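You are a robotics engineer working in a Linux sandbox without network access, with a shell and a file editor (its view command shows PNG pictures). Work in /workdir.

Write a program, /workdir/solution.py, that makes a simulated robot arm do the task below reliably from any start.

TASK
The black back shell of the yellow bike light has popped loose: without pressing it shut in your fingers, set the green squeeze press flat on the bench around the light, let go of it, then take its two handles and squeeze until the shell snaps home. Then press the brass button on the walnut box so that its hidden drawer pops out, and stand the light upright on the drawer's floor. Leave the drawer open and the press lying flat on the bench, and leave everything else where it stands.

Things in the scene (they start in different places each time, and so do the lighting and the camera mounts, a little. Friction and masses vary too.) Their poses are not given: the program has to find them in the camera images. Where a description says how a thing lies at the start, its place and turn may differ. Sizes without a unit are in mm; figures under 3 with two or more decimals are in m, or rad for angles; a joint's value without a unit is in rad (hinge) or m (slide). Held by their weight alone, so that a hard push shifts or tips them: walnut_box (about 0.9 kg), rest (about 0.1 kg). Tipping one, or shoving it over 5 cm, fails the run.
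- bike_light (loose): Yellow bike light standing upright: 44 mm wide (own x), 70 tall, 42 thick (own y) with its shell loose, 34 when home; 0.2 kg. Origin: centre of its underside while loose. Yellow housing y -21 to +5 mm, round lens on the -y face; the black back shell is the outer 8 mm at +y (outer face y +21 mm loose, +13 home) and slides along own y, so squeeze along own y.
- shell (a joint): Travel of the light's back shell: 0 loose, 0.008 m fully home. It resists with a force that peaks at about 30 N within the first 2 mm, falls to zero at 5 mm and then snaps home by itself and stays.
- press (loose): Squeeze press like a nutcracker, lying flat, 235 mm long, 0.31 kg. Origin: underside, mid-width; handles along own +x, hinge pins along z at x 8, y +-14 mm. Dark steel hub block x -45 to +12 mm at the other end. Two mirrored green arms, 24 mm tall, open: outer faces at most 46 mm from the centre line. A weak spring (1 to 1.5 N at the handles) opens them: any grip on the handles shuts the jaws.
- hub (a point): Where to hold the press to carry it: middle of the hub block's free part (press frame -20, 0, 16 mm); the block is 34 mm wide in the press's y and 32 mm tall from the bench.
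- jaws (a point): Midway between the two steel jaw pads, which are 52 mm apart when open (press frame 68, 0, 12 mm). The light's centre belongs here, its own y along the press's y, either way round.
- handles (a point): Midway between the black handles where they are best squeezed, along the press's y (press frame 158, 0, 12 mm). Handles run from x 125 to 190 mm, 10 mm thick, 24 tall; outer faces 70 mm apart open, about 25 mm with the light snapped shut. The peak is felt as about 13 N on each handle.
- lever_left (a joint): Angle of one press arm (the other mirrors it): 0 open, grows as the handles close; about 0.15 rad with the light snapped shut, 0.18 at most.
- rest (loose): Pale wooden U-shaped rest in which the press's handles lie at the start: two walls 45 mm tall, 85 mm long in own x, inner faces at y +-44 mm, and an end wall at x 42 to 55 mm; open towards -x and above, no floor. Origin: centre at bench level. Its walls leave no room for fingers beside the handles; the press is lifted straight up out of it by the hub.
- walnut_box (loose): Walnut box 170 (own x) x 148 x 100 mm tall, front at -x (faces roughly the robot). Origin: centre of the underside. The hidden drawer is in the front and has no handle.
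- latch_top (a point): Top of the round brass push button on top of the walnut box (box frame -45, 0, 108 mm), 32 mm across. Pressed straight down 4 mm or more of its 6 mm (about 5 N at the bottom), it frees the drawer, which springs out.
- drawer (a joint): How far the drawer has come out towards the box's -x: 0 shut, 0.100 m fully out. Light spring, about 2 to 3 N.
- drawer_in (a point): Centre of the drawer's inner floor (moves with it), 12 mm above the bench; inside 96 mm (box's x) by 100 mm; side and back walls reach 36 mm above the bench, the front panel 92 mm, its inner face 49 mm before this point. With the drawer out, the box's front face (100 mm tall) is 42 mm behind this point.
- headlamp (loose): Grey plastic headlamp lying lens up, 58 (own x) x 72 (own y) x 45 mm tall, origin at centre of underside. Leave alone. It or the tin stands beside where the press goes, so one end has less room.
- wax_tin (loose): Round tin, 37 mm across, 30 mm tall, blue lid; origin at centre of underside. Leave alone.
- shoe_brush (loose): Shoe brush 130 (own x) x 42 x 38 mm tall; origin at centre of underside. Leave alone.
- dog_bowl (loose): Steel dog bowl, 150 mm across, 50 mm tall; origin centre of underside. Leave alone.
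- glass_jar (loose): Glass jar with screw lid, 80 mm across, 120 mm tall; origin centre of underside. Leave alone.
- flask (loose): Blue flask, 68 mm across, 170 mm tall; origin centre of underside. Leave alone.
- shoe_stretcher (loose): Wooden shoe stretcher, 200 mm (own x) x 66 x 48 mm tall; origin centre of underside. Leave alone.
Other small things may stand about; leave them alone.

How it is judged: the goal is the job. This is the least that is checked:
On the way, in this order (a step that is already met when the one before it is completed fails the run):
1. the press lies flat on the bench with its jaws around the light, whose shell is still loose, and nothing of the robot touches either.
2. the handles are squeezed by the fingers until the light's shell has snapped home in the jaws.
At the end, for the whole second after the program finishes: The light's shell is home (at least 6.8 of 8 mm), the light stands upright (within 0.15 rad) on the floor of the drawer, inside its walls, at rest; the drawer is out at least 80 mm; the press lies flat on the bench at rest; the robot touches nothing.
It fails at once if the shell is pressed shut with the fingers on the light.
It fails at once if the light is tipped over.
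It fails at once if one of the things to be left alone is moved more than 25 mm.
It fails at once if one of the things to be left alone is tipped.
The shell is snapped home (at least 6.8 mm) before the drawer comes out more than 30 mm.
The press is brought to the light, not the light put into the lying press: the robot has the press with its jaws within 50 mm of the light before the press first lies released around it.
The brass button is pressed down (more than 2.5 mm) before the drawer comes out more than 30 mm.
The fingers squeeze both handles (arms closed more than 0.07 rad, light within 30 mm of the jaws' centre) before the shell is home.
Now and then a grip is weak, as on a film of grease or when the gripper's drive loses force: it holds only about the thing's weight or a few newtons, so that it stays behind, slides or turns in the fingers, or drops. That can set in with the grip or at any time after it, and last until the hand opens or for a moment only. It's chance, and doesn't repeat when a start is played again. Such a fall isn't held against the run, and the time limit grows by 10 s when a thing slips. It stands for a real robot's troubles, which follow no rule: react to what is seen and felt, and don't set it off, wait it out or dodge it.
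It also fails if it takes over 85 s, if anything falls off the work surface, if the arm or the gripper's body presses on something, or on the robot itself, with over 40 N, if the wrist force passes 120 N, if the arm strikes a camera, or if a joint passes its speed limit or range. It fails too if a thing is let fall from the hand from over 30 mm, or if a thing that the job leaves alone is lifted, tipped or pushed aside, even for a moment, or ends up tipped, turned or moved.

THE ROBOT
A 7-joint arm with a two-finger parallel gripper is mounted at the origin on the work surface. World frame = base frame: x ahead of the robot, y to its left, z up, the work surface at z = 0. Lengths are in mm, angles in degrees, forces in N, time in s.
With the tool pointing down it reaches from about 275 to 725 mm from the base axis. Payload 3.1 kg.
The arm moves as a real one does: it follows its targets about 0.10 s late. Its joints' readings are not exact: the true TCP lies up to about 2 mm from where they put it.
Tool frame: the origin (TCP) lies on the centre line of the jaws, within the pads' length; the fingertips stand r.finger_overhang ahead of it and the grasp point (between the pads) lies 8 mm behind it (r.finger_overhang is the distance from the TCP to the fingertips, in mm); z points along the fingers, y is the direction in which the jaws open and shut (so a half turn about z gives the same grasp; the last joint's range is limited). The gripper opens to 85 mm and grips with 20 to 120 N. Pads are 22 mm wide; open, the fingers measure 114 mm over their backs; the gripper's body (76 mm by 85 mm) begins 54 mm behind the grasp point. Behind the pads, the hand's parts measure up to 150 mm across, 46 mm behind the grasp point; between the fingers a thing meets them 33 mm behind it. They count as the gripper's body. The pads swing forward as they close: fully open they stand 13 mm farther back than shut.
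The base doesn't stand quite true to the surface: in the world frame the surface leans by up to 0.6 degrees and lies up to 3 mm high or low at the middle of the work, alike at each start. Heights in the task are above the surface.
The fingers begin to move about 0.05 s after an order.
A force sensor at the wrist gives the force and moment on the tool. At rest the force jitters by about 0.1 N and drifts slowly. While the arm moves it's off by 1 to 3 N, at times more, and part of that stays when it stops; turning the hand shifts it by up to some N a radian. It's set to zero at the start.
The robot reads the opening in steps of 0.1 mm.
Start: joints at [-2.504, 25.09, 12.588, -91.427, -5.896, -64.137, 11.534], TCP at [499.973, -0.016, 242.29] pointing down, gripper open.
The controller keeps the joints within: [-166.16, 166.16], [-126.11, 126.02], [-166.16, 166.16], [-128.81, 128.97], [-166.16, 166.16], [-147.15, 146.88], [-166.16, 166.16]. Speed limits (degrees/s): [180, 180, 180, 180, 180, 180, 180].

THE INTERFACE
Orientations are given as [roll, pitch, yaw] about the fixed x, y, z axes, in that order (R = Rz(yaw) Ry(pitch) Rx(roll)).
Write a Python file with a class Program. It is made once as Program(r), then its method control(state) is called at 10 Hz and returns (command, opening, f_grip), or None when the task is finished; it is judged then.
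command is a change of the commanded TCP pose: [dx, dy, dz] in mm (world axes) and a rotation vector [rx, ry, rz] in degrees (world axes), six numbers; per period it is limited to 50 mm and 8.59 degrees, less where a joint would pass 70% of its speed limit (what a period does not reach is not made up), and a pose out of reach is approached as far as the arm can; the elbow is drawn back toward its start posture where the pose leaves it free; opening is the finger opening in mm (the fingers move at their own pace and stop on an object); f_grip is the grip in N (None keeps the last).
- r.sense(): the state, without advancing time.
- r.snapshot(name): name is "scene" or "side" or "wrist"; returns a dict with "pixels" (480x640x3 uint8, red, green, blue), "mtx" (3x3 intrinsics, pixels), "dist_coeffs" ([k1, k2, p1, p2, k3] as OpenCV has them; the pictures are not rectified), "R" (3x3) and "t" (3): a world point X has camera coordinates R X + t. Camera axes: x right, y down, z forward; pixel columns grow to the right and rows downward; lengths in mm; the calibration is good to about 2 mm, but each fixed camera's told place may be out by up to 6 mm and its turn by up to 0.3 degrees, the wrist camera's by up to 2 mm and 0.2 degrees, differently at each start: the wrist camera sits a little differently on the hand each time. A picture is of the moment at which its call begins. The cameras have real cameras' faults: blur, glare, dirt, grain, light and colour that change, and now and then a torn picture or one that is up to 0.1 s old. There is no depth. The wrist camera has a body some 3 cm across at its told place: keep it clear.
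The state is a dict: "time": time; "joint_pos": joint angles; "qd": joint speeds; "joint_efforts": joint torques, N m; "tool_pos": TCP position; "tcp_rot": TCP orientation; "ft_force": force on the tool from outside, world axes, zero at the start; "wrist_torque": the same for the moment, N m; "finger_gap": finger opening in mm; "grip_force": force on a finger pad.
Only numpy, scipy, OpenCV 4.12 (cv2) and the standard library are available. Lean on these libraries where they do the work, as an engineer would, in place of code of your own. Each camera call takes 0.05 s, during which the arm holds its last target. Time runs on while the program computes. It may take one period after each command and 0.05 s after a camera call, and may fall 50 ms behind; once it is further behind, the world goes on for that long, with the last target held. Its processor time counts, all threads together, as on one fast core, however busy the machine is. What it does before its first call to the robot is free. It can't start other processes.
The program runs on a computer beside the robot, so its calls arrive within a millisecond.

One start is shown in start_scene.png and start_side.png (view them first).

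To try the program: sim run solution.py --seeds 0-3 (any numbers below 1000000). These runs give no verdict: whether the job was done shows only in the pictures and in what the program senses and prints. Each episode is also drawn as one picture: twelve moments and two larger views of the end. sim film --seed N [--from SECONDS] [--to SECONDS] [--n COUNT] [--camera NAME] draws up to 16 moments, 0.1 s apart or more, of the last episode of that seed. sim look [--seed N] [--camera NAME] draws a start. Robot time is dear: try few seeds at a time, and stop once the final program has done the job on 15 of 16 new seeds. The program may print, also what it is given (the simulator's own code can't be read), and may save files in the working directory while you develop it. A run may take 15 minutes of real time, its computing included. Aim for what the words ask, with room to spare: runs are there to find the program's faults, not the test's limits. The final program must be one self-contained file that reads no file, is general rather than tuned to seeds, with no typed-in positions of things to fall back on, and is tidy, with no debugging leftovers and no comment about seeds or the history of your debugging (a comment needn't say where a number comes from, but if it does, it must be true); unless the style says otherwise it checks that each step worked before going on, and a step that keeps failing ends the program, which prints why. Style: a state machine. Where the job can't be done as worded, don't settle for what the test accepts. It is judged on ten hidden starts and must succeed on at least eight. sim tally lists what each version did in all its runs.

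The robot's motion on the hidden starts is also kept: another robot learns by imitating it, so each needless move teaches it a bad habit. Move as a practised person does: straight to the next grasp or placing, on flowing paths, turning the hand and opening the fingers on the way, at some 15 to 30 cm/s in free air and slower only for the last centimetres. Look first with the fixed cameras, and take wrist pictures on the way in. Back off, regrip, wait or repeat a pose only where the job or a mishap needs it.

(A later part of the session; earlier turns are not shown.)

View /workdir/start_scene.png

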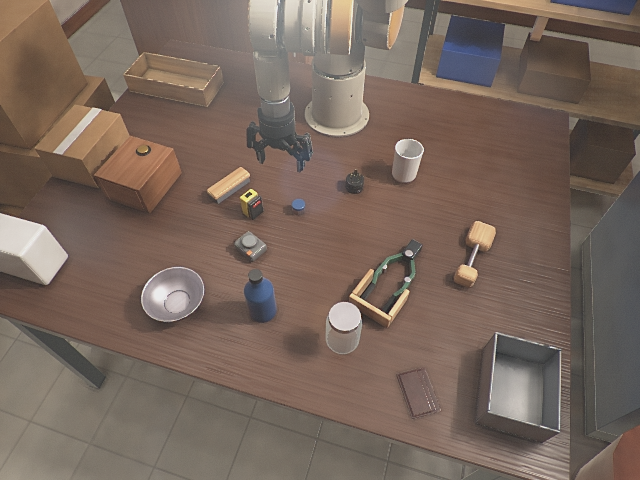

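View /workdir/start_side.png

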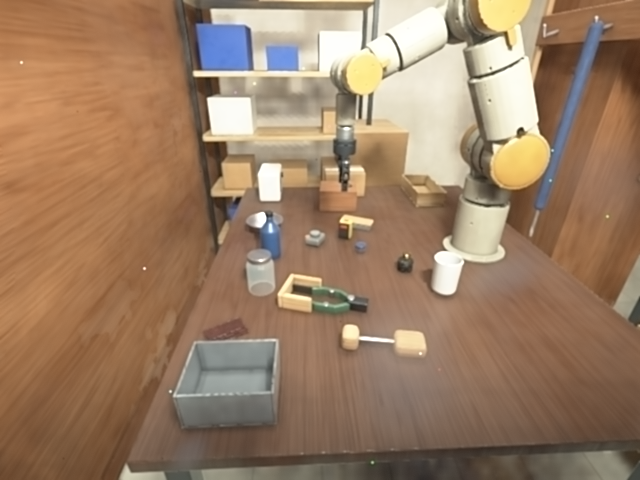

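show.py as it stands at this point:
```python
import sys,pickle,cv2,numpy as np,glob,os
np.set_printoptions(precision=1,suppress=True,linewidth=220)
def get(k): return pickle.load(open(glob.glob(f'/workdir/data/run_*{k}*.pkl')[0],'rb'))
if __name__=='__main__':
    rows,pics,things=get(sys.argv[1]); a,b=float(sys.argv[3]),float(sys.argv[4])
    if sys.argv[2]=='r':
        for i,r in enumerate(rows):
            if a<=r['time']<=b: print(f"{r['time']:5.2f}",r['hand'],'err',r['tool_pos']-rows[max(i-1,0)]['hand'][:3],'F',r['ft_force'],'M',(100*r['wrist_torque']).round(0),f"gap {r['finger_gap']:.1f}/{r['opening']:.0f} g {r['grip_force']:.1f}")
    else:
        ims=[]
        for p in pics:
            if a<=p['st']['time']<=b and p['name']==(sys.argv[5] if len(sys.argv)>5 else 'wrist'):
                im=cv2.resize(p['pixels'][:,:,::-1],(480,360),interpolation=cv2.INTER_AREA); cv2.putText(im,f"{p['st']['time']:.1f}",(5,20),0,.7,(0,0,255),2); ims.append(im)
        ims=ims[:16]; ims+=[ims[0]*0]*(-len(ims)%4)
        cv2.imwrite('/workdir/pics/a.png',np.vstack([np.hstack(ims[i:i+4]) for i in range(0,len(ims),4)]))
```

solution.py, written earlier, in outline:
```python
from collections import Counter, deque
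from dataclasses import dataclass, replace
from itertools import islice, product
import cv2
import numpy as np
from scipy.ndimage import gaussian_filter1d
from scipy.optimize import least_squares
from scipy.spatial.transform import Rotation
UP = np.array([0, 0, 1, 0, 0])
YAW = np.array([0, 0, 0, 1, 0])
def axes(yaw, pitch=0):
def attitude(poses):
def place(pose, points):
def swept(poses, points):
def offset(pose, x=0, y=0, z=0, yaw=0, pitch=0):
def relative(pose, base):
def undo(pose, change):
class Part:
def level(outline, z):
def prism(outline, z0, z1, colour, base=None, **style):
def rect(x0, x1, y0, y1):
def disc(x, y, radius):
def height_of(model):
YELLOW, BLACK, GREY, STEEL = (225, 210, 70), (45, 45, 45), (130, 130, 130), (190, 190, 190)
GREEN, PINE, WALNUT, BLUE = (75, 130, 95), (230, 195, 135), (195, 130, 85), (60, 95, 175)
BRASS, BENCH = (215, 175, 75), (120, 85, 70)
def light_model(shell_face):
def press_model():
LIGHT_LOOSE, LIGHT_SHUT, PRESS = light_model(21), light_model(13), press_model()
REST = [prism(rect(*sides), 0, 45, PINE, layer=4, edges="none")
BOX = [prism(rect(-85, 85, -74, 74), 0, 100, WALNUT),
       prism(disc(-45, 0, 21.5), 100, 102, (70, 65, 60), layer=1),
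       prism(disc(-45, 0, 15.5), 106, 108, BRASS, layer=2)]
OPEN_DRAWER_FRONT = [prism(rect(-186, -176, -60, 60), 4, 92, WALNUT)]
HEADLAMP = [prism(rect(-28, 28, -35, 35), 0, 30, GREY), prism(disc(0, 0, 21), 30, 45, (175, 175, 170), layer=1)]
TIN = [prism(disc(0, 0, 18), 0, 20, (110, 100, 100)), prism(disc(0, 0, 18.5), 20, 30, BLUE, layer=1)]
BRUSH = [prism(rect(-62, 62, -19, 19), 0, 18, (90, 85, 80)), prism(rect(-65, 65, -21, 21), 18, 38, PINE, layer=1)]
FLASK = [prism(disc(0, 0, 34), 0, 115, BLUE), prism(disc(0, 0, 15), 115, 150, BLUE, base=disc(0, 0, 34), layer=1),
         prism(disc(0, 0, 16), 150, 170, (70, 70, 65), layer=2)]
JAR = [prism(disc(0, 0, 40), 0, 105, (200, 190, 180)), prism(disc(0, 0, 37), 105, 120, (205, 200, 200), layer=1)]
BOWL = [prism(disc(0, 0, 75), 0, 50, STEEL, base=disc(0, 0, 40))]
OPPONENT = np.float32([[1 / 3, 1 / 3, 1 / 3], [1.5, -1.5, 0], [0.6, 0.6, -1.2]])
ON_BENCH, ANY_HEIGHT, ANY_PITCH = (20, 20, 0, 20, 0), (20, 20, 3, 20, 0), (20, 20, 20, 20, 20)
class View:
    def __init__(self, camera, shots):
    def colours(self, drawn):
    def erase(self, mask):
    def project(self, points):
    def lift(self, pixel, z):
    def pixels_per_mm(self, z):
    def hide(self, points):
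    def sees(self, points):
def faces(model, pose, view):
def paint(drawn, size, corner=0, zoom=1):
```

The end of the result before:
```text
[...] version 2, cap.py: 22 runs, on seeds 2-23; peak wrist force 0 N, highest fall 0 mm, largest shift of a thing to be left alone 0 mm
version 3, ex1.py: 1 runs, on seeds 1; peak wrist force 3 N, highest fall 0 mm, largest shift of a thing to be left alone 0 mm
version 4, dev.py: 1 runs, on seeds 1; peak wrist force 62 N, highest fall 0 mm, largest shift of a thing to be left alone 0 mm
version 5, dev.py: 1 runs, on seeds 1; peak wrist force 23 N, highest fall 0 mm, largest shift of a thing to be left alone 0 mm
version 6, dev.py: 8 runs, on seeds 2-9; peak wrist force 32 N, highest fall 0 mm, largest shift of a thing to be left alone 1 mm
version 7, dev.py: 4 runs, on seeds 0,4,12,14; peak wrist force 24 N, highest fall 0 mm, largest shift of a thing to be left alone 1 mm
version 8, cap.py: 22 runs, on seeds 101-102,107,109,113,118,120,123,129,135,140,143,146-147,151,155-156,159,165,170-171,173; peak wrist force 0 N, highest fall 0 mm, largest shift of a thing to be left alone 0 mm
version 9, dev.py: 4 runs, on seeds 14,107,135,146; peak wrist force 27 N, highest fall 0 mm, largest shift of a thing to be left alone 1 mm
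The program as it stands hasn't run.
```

```bash
cd /workdir && sed -n 746,832p solution.py; echo -------; sed -n 1094,1200p solution.py; ls pics | tail -20; ls -t data | head
```

```text
        return view, hand

    def update(self, name, pose):
        """Take over a measured pose, if there is one. Returns how far the estimate moved."""
        if pose is None:
            return np.inf
        change = relative(pose, self.things[name])
        self.things[name] = offset(pose)
        return np.hypot(*change[:2]) + 0.5 * abs(change[3])

    def light_model(self):
        return LIGHT_SHUT if self.shell_home else LIGHT_LOOSE

    def see_light(self, view=None):
        old = self.things["light"]
        reversed_ = offset(old, 0, -16, yaw=180)     # the scene camera can mistake front for back
        guesses = [old + a * YAW for a in (0, -9, 9)] + [reversed_]
        pose = refine(self.light_model(), guesses, view or self.wrist_view()[0], 22)
        if pose is not None and abs(relative(pose, old)[3]) > 90:
            self.press_turn += 180
        elif pose is not None and not self.shell_home:
            # The scene camera placed the light's neighbours with the same error as the light.
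            for name in self.things.keys() & (SOUGHT.keys() - MAIN_THINGS):
                self.things[name] = self.things[name] + (pose - old) * (1, 1, 0, 0, 0)
        return self.update("light", pose)

    def see_press(self):
        old, view = self.things["press"], self.wrist_view()[0]
        if self.press_fell:
            # It may have come to lie with one end on something.
            flat = old * (1, 1, 0, 1, 0)
            guesses = [old] + [offset(flat, z=z, pitch=pitch) for z, pitch in ((0, 0), (9, 11), (33, -10), (38, 0))]
            pose = refine(PRESS, guesses, view, 30, ANY_PITCH)
            if pose is not None and (pose[2] > 9 or abs(pose[4]) > 5):
                return self.update("press", pose)
            old = flat
        pose = refine(PRESS, [old + a * YAW for a in (0, -3, 3)], view, 22, ANY_HEIGHT)
        if pose is not None:
            pose[2] = np.clip(pose[2] / 2, -4, 4)      # the height seen is no surer than the nominal one
        return self.update("press", pose)

    def see_handles(self):
        old, view = self.things["press"], self.wrist_view()[0]
        pose = refine(PRESS, [old], view, 0)
        return self.update("press", refine(PRESS, [old], view, 15) if pose is None else pose)

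    def see_box(self):
        guesses = [self.things["box"] + a * YAW for a in (0, -3, 3)]
        return self.update("box", refine(BOX, guesses, self.wrist_view()[0], 22, ANY_HEIGHT))

    def see_load(self):
        """Measure how the load sits in the fingers. Returns the picture, or None if the load was not made out."""
        load = self.load
        view, hand = self.wrist_view()
        pose = refine(load.model, [offset(hand, *load.slip)], view, 0, ANY_PITCH if load.slip[4] else ANY_HEIGHT)
        if pose is None or abs(pose[2] - hand[2] - load.slip[2]) > 8:
            guesses = [offset(hand, z=z, pitch=pitch) for z in (0, -9, -18) for pitch in (0, -8, -16, -26, 14)]
            pose = refine(load.model, guesses, view, 12, ANY_PITCH)
        if pose is None:
            return None
        slip = relative(pose, hand)
        load.slip = np.where(np.abs(slip) > SLIP_NOISE[load.name], slip, 0)
        return view

    def check_load(self):
        """Returns a wrist picture that shows the load sitting well enough in the fingers."""
        view = self.see_load() or self.see_load()
        if view is None or abs(self.load.slip[4]) > 20:
            raise Mishap(f"the {self.load.name} has moved in the fingers", "put_down")
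        return view

    def holding(self):
        return abs(self.state["finger_gap"] - self.load.width) < 3

    def grip_firm(self):
        return self.holding() and self.state["grip_force"] > 0.5 * self.force

    def drawer_out(self):
        for camera, box in (("scene", self.scene_box), ("side", self.things["box"]), ("scene", self.scene_box)):
            view = self.fixed_view(camera)
            pose, agreeing = fit_edges(OPEN_DRAWER_FRONT, box, view, reaches=(9, 5))
            if agreeing > 0.65 and abs(relative(pose, box)[0]) < 14:
                return True
        return False

    def light_in_jaws(self):
        x, y, _, yaw, _ = relative(self.things["light"], self.things["press"])
-------
        return "put_down"

    def put_down(self):
        """Set the load down at the start or end of its way, or on the nearest free spot, to grip it afresh."""
        yield from self.brake()
        load = self.load
        spot = next((end for end in (load.origin, load.goal) if np.hypot(*(end - self.hand)[:2]) < 14), None)
        at_origin, at_goal = spot is load.origin, spot is load.goal
        if self.holding():
            if spot is None:
                below = np.array([*self.hand[:2], load.grip[2], self.hand[3], 0])
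                points = np.vstack([load.underside, hand_points(LIGHT_OPENING)])
                spot = plan_free_spot(below, points, without(self.things, load.name))
            if spot is None:
                raise Mishap(f"there is nowhere to put the {load.name} down", None)
            if load.name == "press":
                self.force = 20      # lets a drooping press settle flat
            try:
                yield from self.travel(lambda: undo(spot, load.slip), 35, feel=7, slow=60, watch=self.stop_if_dropped)
            except Mishap:
                yield from self.brake()
        landed = spot is not None and np.hypot(*(spot - self.hand)[:2]) < 14
        if landed:
            self.things[load.name] = undo(spot, load.grip)
        self.load = None
        self.press_fell = load.name == "press" and not (landed and (at_origin or at_goal))
        yield from self.fingers(HUB_OPENING if load.name == "press" else LIGHT_OPENING)
        if not landed:
            return "step_back"
        if at_goal and not at_origin:
            return {"lay_press": "step_back", "stow_light": "check_stowed", "shift_light": "choose_layout"}[load.state]
        if not at_origin and load.state == "shift_light":
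            return "choose_layout"
        return "take_" + load.name

    def stop_if_dropped(self, _):
        if not self.holding():
            raise Mishap("dropped", None)

    def step_back(self):
        """Lift the hand out of the scene camera's way and find the light and the press again."""
        goal = self.hand * (1, 1, 0, 1, 0) + 230 * UP
        goal[:2] *= min(1, 440 / np.hypot(*goal[:2]))
        yield from self.travel(lambda: goal, 0, rise=40)
        wanted = {"light": replace(SOUGHT["light"], model=self.light_model())}
        if not self.shell_home:
            wanted["press"] = replace(SOUGHT["press"], model=PRESS, yaws=range(0, 360, 15))
        found = survey(self.fixed_view("scene", 3), wanted)
        if "light" not in found:
            raise Mishap("cannot see the light standing upright", "step_back")
        if len(found) < len(wanted):
            raise Mishap("cannot see the press", "step_back")
        self.things.update(found)
        if not self.shell_home:
            return "take_handles" if self.light_in_jaws() else "choose_layout"
        if self.light_in_drawer():
            return "done"
        return "take_light" if self.pushes else "push_button"
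film_35_7.png
film_35_8.png
film_35_9.png
film_39_0.png
film_39_12.png
film_39_4.png
film_65_107.png
film_65_135.png
film_65_14.png
film_65_146.png
look_1.png
look_2.png
look_3.png
look_4.png
m0.png
m1.png
m2.png
m3.png
mw.png
part_0_7.png
run_16327.18.pkl
run_16321.29.pkl
run_16320.37.pkl
run_16312.17.pkl
c173.pkl
c171.pkl
c170.pkl
c159.pkl
c156.pkl
c165.pkl
```

```bash
cd /workdir && cat t8.py; cat > t13.py <<'E'
from t8 import *
import solution as S, glob
from show import get
for f in sorted(glob.glob('data/run_*.pkl'),key=lambda f:float(f[9:-4]))[-16:]:
    rows,pics,things=pickle.load(open(f,'rb'))
    sc=[p for p in pics if p['name']=='scene'][:3]
    F=survey(View('scene',sc),{'light':SOUGHT['light']}); L=F['light']
    print(f,L)
    for p in pics:
        if p['name']!='wrist': continue
        t=p['st']['time']; ph=[r.get('phase') for r in rows if r['time']<=t+.05]; ph=ph[-1] if ph else None
        if ph not in ('look_around','take_light','lay_press',None): continue
        if any(r.get('phase') in('shift_light','squeeze') for r in rows if r['time']<t): continue
        v=View('wrist',[p]); hand=Program.measured(p['st'])
        for h in hand_hulls(p['st']['finger_gap']): v.hide(place(hand,h))
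        if not v.sees(place(L,np.array([[0,0,70.]]))).all(): continue
        a=best_match(LIGHT_LOOSE,[L+k*YAW for k in (0,-9,9)],v,22); b=best_match(LIGHT_LOOSE,[offset(L,0,-16,yaw=180+k) for k in (0,-9,9)],v,22)
        print('  ',round(t,1),ph,'z',round(hand[2]),round(a[0],2),round(b[0],2),'d %.2f'%(a[0]-b[0]),round(fit_edges(LIGHT_LOOSE,a[1],v)[1],2),round(fit_edges(LIGHT_LOOSE,b[1],v)[1],2))
E
python3 t13.py
```

```text
from solution import *
from show import get
import glob,time,pickle
from util import load
cv2.setNumThreads(1)
np.set_printoptions(precision=1,suppress=True,linewidth=200)
def wv(P):
    v=View('wrist',[P]); h=Program.measured(P['st'])
    for hull in hand_hulls(P['st']['finger_gap']): v.hide(place(h,hull))
    return v,h
if __name__=='__main__':
  for i in range(24):
    F=survey(View('scene',[load(i)['scene']]),SOUGHT)
    if len(F)<9: print(i,F.keys())
  for k in ('14928','15014.88','15014.22','15014.05','15032','15046','15049','15000','15055'):
    rows,pics,th=get(k); S=[p for p in pics if p['name']=='scene'][:3]
    F=survey(View('scene',S),SOUGHT); print(k,'true z',round(-1.3-.0044*F['press'][1],1))
    for P in pics:
        if P['name']!='wrist': continue
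        v,h=wv(P); g=P['st']['finger_gap']
        if 55<g<60 and P['st']['time']<4:
            sc,p=best_match(PRESS,[F['press']+a*YAW for a in(0,-3,3)],v,22); p,q=fit_edges(PRESS,p,v); pz,qz=fit_edges(PRESS,p,v,ANY_HEIGHT); pp,qp=fit_edges(PRESS,p,v,ANY_PITCH)
            print('  hub',p,round(sc,2),round(q,2),'z',pz[2].round(1),round(qz,2),pp[[2,4]])
        elif g<35 and g>15:
            L=Load('press',PRESS,HUB_GRIP,33,h,''); p,q=fit_edges(L.model,h,v,ANY_HEIGHT); pp,qp=fit_edges(L.model,p,v,ANY_PITCH); print('  held',relative(p,h),round(q,2),relative(pp,h)[[2,4]])
        elif g>75 and P['st']['time']<11:
            p0=np.append(th['press'],0); p0[2]=-1; p,q=fit_edges(PRESS,p0,v); print('  handles',relative(offset(p,158),offset(p0,158)),round(q,2))
        elif 42<g<45:
            print('  light',[(relative(p,h),round(q,2)) for p,q in (fit_edges(Load('light',LIGHT_SHUT,gr,44,h,'').model,h,v,ANY_HEIGHT) for gr in (*LIGHT_GRIPS,))])
data/run_15000.27.pkl [ 515.5  -23.9    0.  -171.     0. ]
   5.6 None z 127 0.49 0.54 d -0.06 0.48 0.53
   5.9 None z 118 0.79 0.72 d 0.07 0.88 0.77
   6.0 None z 106 0.8 0.6 d 0.20 1.0 0.92
   8.6 None z 101 0.67 0.61 d 0.06 0.95 0.95
data/run_15014.05.pkl [ 522.   -47.     0.  -173.3    0. ]
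   4.7 None z 131 0.28 0.28 d 0.00 0.33 0.25
   4.9 None z 124 0.83 0.66 d 0.17 0.89 0.76
   5.0 None z 112 0.76 0.57 d 0.20 0.98 0.95
   7.9 None z 86 0.6 0.56 d 0.05 0.96 0.88
   15.4 None z 131 0.76 0.7 d 0.06 0.81 0.68
   15.7 None z 117 0.68 0.64 d 0.04 0.92 0.72
data/run_15014.22.pkl [557.2 -58.3   0.  -25.5   0. ]
   4.8 None z 131 0.37 0.44 d -0.07 0.55 0.44
   5.1 None z 128 0.84 0.74 d 0.10 0.79 0.79
   8.2 None z 102 0.66 0.68 d -0.02 1.0 1.0
   16.4 None z 133 0.54 0.54 d -0.00 0.85 0.69
   16.6 None z 117 0.54 0.58 d -0.04 0.84 0.67
data/run_15014.88.pkl [661.1  68.6   0.   50.9   0. ]
   5.9 None z 130 0.35 0.23 d 0.13 0.51 0.42
   6.2 None z 123 0.55 0.4 d 0.15 0.72 0.58
   6.3 None z 114 0.63 0.37 d 0.26 0.78 0.8
   9.6 None z 106 0.39 0.38 d 0.00 0.82 0.82
   17.9 None z 116 0.66 0.65 d 0.01 0.71 0.85
data/run_15032.17.pkl [ 435.7   46.7   -0.  -181.     0. ]
   4.5 None z 132 0.58 0.59 d -0.01 0.66 0.65
   4.7 None z 128 0.83 0.77 d 0.06 0.97 0.96
   4.8 None z 122 0.89 0.78 d 0.11 0.96 0.97
   7.6 None z 103 0.69 0.61 d 0.07 0.96 0.96
   14.7 None z 133 0.49 0.41 d 0.08 0.82 0.88
   14.9 None z 120 0.74 0.59 d 0.15 0.95 0.92
data/run_15046.49.pkl [470.7   0.2  -0.   33.    0. ]
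   5.7 None z 131 0.66 0.57 d 0.09 0.5 0.52
   5.9 None z 127 0.85 0.6 d 0.25 0.94 0.93
   8.7 None z 103 0.69 0.64 d 0.05 1.0 1.0
   16.1 None z 135 0.66 0.54 d 0.12 0.75 1.0
   16.4 None z 121 0.71 0.57 d 0.14 0.8 0.93
data/run_15049.93.pkl [480.7   3.8   0.  152.3   0. ]
   5.6 None z 135 0.49 0.35 d 0.14 0.47 0.31
   5.7 None z 130 0.81 0.65 d 0.16 0.98 0.91
   5.9 None z 122 0.82 0.71 d 0.10 0.96 0.78
   8.9 None z 104 0.66 0.62 d 0.03 0.99 0.99
   16.9 None z 135 0.64 0.42 d 0.23 0.68 0.36
   17.2 None z 121 0.69 0.47 d 0.22 0.65 0.71
   17.3 None z 111 0.69 0.5 d 0.19 0.68 0.71
data/run_15055.60.pkl [518.4   4.3   0.  -41.8   0. ]
   6.0 None z 132 0.78 0.75 d 0.03 0.87 0.88
   6.2 None z 127 0.83 0.76 d 0.08 0.9 0.93
   9.5 None z 85 0.72 0.58 d 0.14 1.0 0.96
data/run_15619.78.pkl [ 660.5  -16.5    0.  -178.5    0. ]
data/run_15644.21.pkl [ 515.5  -23.9    0.  -171.     0. ]
   5.7 lay_press z 138 0.49 0.68 d -0.18 0.63 0.54
   5.8 lay_press z 136 0.78 0.74 d 0.05 0.86 0.84
data/run_15646.25.pkl [ 626.9 -100.     0.     3.2    0. ]
   5.6 lay_press z 129 0.29 0.09 d 0.21 0.44 0.54
   5.7 lay_press z 120 0.39 0.22 d 0.17 0.88 0.21
   5.9 lay_press z 113 0.36 0.19 d 0.17 0.76 0.0
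data/run_15653.05.pkl [688.  -16.7   0.   10.4   0. ]
   2.2 take_light z 139 0.78 0.78 d -0.00 0.9 0.92
   2.4 take_light z 115 0.75 0.76 d -0.00 0.95 0.97
data/run_16312.17.pkl [570.7 -50.8   0.  166.4   0. ]
   5.7 lay_press z 137 0.54 0.68 d -0.14 0.76 0.69
   5.9 lay_press z 132 0.79 0.74 d 0.05 0.87 0.79
   6.0 lay_press z 125 0.77 0.71 d 0.06 0.97 0.93
data/run_16320.37.pkl [ 661.2 -121.4    0.    71.2    0. ]
   1.9 take_light z 138 0.8 0.75 d 0.05 0.85 0.8
   2.2 take_light z 108 0.77 0.69 d 0.08 0.86 0.92
data/run_16321.29.pkl [684.9 -39.8   0.   40.8   0. ]
   2.1 take_light z 139 0.8 0.77 d 0.02 0.92 0.91
   2.3 take_light z 111 0.76 0.78 d -0.02 0.73 0.78
   2.5 take_light z 96 0.72 0.72 d -0.01 0.67 0.74
   2.6 take_light z 94 0.68 0.69 d -0.01 0.62 0.77
   2.8 take_light z 85 0.68 0.69 d -0.01 0.62 0.75
data/run_16327.18.pkl [ 660.5  -16.5    0.  -178.5    0. ]
   2.5 take_light z 139 0.76 0.57 d 0.18 0.93 0.79
   2.8 take_light z 116 0.77 0.58 d 0.19 0.8 0.8
```

```bash
cd /workdir && cat > t13.py <<'E'
from t8 import *
import solution as S, glob
from show import get
ims=[]
def samp(v,p,y):
    pts=place(p,grid(np.linspace(-14,14,8),(y-1.5,y,y+1.5),68)); ok=v.sees(pts)
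    uv=np.rint(v.project(pts)).astype(int)[ok]
    return (np.median(v.rgb[uv[:,1],uv[:,0]],axis=0).round() if ok.mean()>.5 else None)
for f in sorted(glob.glob('data/run_*.pkl'),key=lambda f:float(f[9:-4]))[-16:]:
    rows,pics,things=pickle.load(open(f,'rb'))
    sc=[p for p in pics if p['name']=='scene'][:3]
    sv=View('scene',sc);F=survey(sv,{'light':SOUGHT['light']}); L=F['light']
    print(f,L,'scene',samp(sv,L,17),samp(sv,L,-33),[round(match(LIGHT_LOOSE,q,sv,6)[0],2) for q in (L,offset(L,0,-16,yaw=180))])
    for p in pics:
        if p['name']!='wrist': continue
        t=p['st']['time']; ph=[r.get('phase') for r in rows if r['time']<=t+.05]; ph=ph[-1] if ph else None
        if ph not in ('look_around','take_light','lay_press',None) or t>7: continue
        if any(r.get('phase') in('shift_light','squeeze') for r in rows if r['time']<t): continue
        v,hand=wv(p)
        if not v.sees(place(L,np.array([[0,0,70.]]))).all(): continue
        q=refine(LIGHT_LOOSE,[L+k*YAW for k in (0,-9,9)],v,22)
        if q is None: continue
        print('  ',round(t,1),ph,'z',round(hand[2]),samp(v,q,17),samp(v,q,-33))
        im=v.pixels[:,:,::-1].copy(); im[v.valid==0]//=2
        for part,idx,uv,c in faces(LIGHT_LOOSE,q,v): cv2.polylines(im,[uv.astype(np.int32)],True,(0,255,0),1)
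        ims.append(cv2.resize(im,(320,240),interpolation=cv2.INTER_AREA))
ims=ims[:36];ims+=[ims[0]*0]*(-len(ims)%6)
cv2.imwrite(f'pics/a.png',np.vstack([np.hstack(ims[i:i+6]) for i in range(0,len(ims),6)]))
E
python3 t13.py
```

View /workdir/pics/a.png

```text
data/run_15000.27.pkl [ 515.5  -23.9    0.  -171.     0. ] scene [95. 88. 86.] [134.  99.  84.] [0.79, 0.61]
   5.6 None z 127 [152. 223. 195.] [149. 133. 114.]
   5.9 None z 118 [77. 89. 87.] [102.  94.  85.]
   6.0 None z 106 [69. 81. 78.] [151. 149.  88.]
data/run_15014.05.pkl [ 522.   -47.     0.  -173.3    0. ] scene [83. 77. 77.] [108.  79.  62.] [0.76, 0.64]
   4.9 None z 124 [55. 54. 54.] [110.  86.  65.]
   5.0 None z 112 [47. 46. 45.] [110.  85.  65.]
data/run_15014.22.pkl [557.2 -58.3   0.  -25.5   0. ] scene [135. 123. 123.] [128.  92.  75.] [0.65, 0.42]
   4.8 None z 131 [155. 215. 193.] [94. 76. 67.]
   5.1 None z 128 [111. 117. 121.] [112.  93.  86.]
data/run_15014.88.pkl [661.1  68.6   0.   50.9   0. ] scene [100.  88.  80.] [97. 70. 57.] [0.7, 0.68]
   5.9 None z 130 [161. 171. 174.] [179. 163. 154.]
   6.2 None z 123 [138. 145. 146.] [201. 233. 223.]
   6.3 None z 114 [125. 132. 132.] [220. 227. 212.]
data/run_15032.17.pkl [ 435.7   46.7   -0.  -181.     0. ] scene [106.  99.  92.] [121.  95.  76.] [0.71, 0.54]
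   4.5 None z 132 [147. 216. 199.] [148. 139. 129.]
   4.7 None z 128 [79. 87. 90.] [138. 130. 121.]
   4.8 None z 122 [79. 89. 89.] [138. 130. 120.]
data/run_15046.49.pkl [470.7   0.2  -0.   33.    0. ] scene [136. 120. 110.] [148. 101.  79.] [0.75, 0.58]
   5.7 None z 131 [95. 97. 96.] [141. 184. 168.]
   5.9 None z 127 [ 98. 101. 102.] [132. 105.  94.]
data/run_15049.93.pkl [480.7   3.8   0.  152.3   0. ] scene [107.  92.  83.] [146. 142. 126.] [0.68, 0.32]
   5.6 None z 135 [125. 132. 138.] [199. 227. 223.]
   5.7 None z 130 [103. 109. 114.] [110. 106.  94.]
   5.9 None z 122 [88. 93. 96.] [111.  95.  90.]
data/run_15055.60.pkl [518.4   4.3   0.  -41.8   0. ] scene [91. 89. 83.] [83. 67. 60.] [0.74, 0.5]
   6.0 None z 132 [135. 159. 174.] [145. 155. 164.]
   6.2 None z 127 [108. 132. 138.] [124. 122. 121.]
data/run_15619.78.pkl [ 660.5  -16.5    0.  -178.5    0. ] scene [80. 76. 65.] [131. 102.  75.] [0.77, 0.59]
data/run_15644.21.pkl [ 515.5  -23.9    0.  -171.     0. ] scene [95. 88. 86.] [134.  99.  84.] [0.79, 0.61]
   5.7 lay_press z 138 [165. 212. 160.] [138. 124. 106.]
   5.8 lay_press z 136 [ 96. 111. 109.] [114. 103.  90.]
data/run_15646.25.pkl [ 626.9 -100.     0.     3.2    0. ] scene [121. 115. 118.] [131. 105.  98.] [0.68, 0.52]
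   5.7 lay_press z 120 [239. 243. 243.] None
   5.9 lay_press z 113 [242. 245. 246.] None
data/run_15653.05.pkl [688.  -16.7   0.   10.4   0. ] scene [88. 83. 80.] [83. 69. 61.] [0.78, 0.71]
   2.2 take_light z 139 [86. 94. 96.] [74. 67. 49.]
   2.4 take_light z 115 [75. 82. 83.] [94. 91. 45.]
data/run_16312.17.pkl [570.7 -50.8   0.  166.4   0. ] scene [192. 175. 162.] [231. 225. 214.] [0.46, 0.23]
   5.7 lay_press z 137 [198. 228. 237.] [123. 109.  96.]
   5.9 lay_press z 132 [ 88. 100. 105.] [91. 82. 74.]
   6.0 lay_press z 125 [79. 90. 93.] [87. 79. 72.]
data/run_16320.37.pkl [ 661.2 -121.4    0.    71.2    0. ] scene [102.  91.  81.] [140. 109.  88.] [0.73, 0.63]
   1.9 take_light z 138 [ 85. 105. 112.] [79. 72. 66.]
   2.2 take_light z 108 [ 89. 110. 117.] [129. 132.  73.]
data/run_16321.29.pkl [684.9 -39.8   0.   40.8   0. ] scene [72. 63. 57.] [69. 51. 40.] [0.79, 0.75]
   2.1 take_light z 139 [104. 112. 114.] [100.  96.  92.]
   2.3 take_light z 111 [78. 84. 85.] [98. 96. 70.]
   2.5 take_light z 96 [101. 109. 111.] [132. 129.  90.]
   2.6 take_light z 94 [90. 96. 98.] [105. 101.  72.]
   2.8 take_light z 85 [87. 94. 94.] [105. 102.  72.]
data/run_16327.18.pkl [ 660.5  -16.5    0.  -178.5    0. ] scene [80. 76. 65.] [131. 102.  75.] [0.77, 0.59]
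   2.5 take_light z 139 [ 99.  99. 103.] [247. 231. 141.]
   2.8 take_light z 116 [ 97.  96. 101.] [249. 233. 140.]
```

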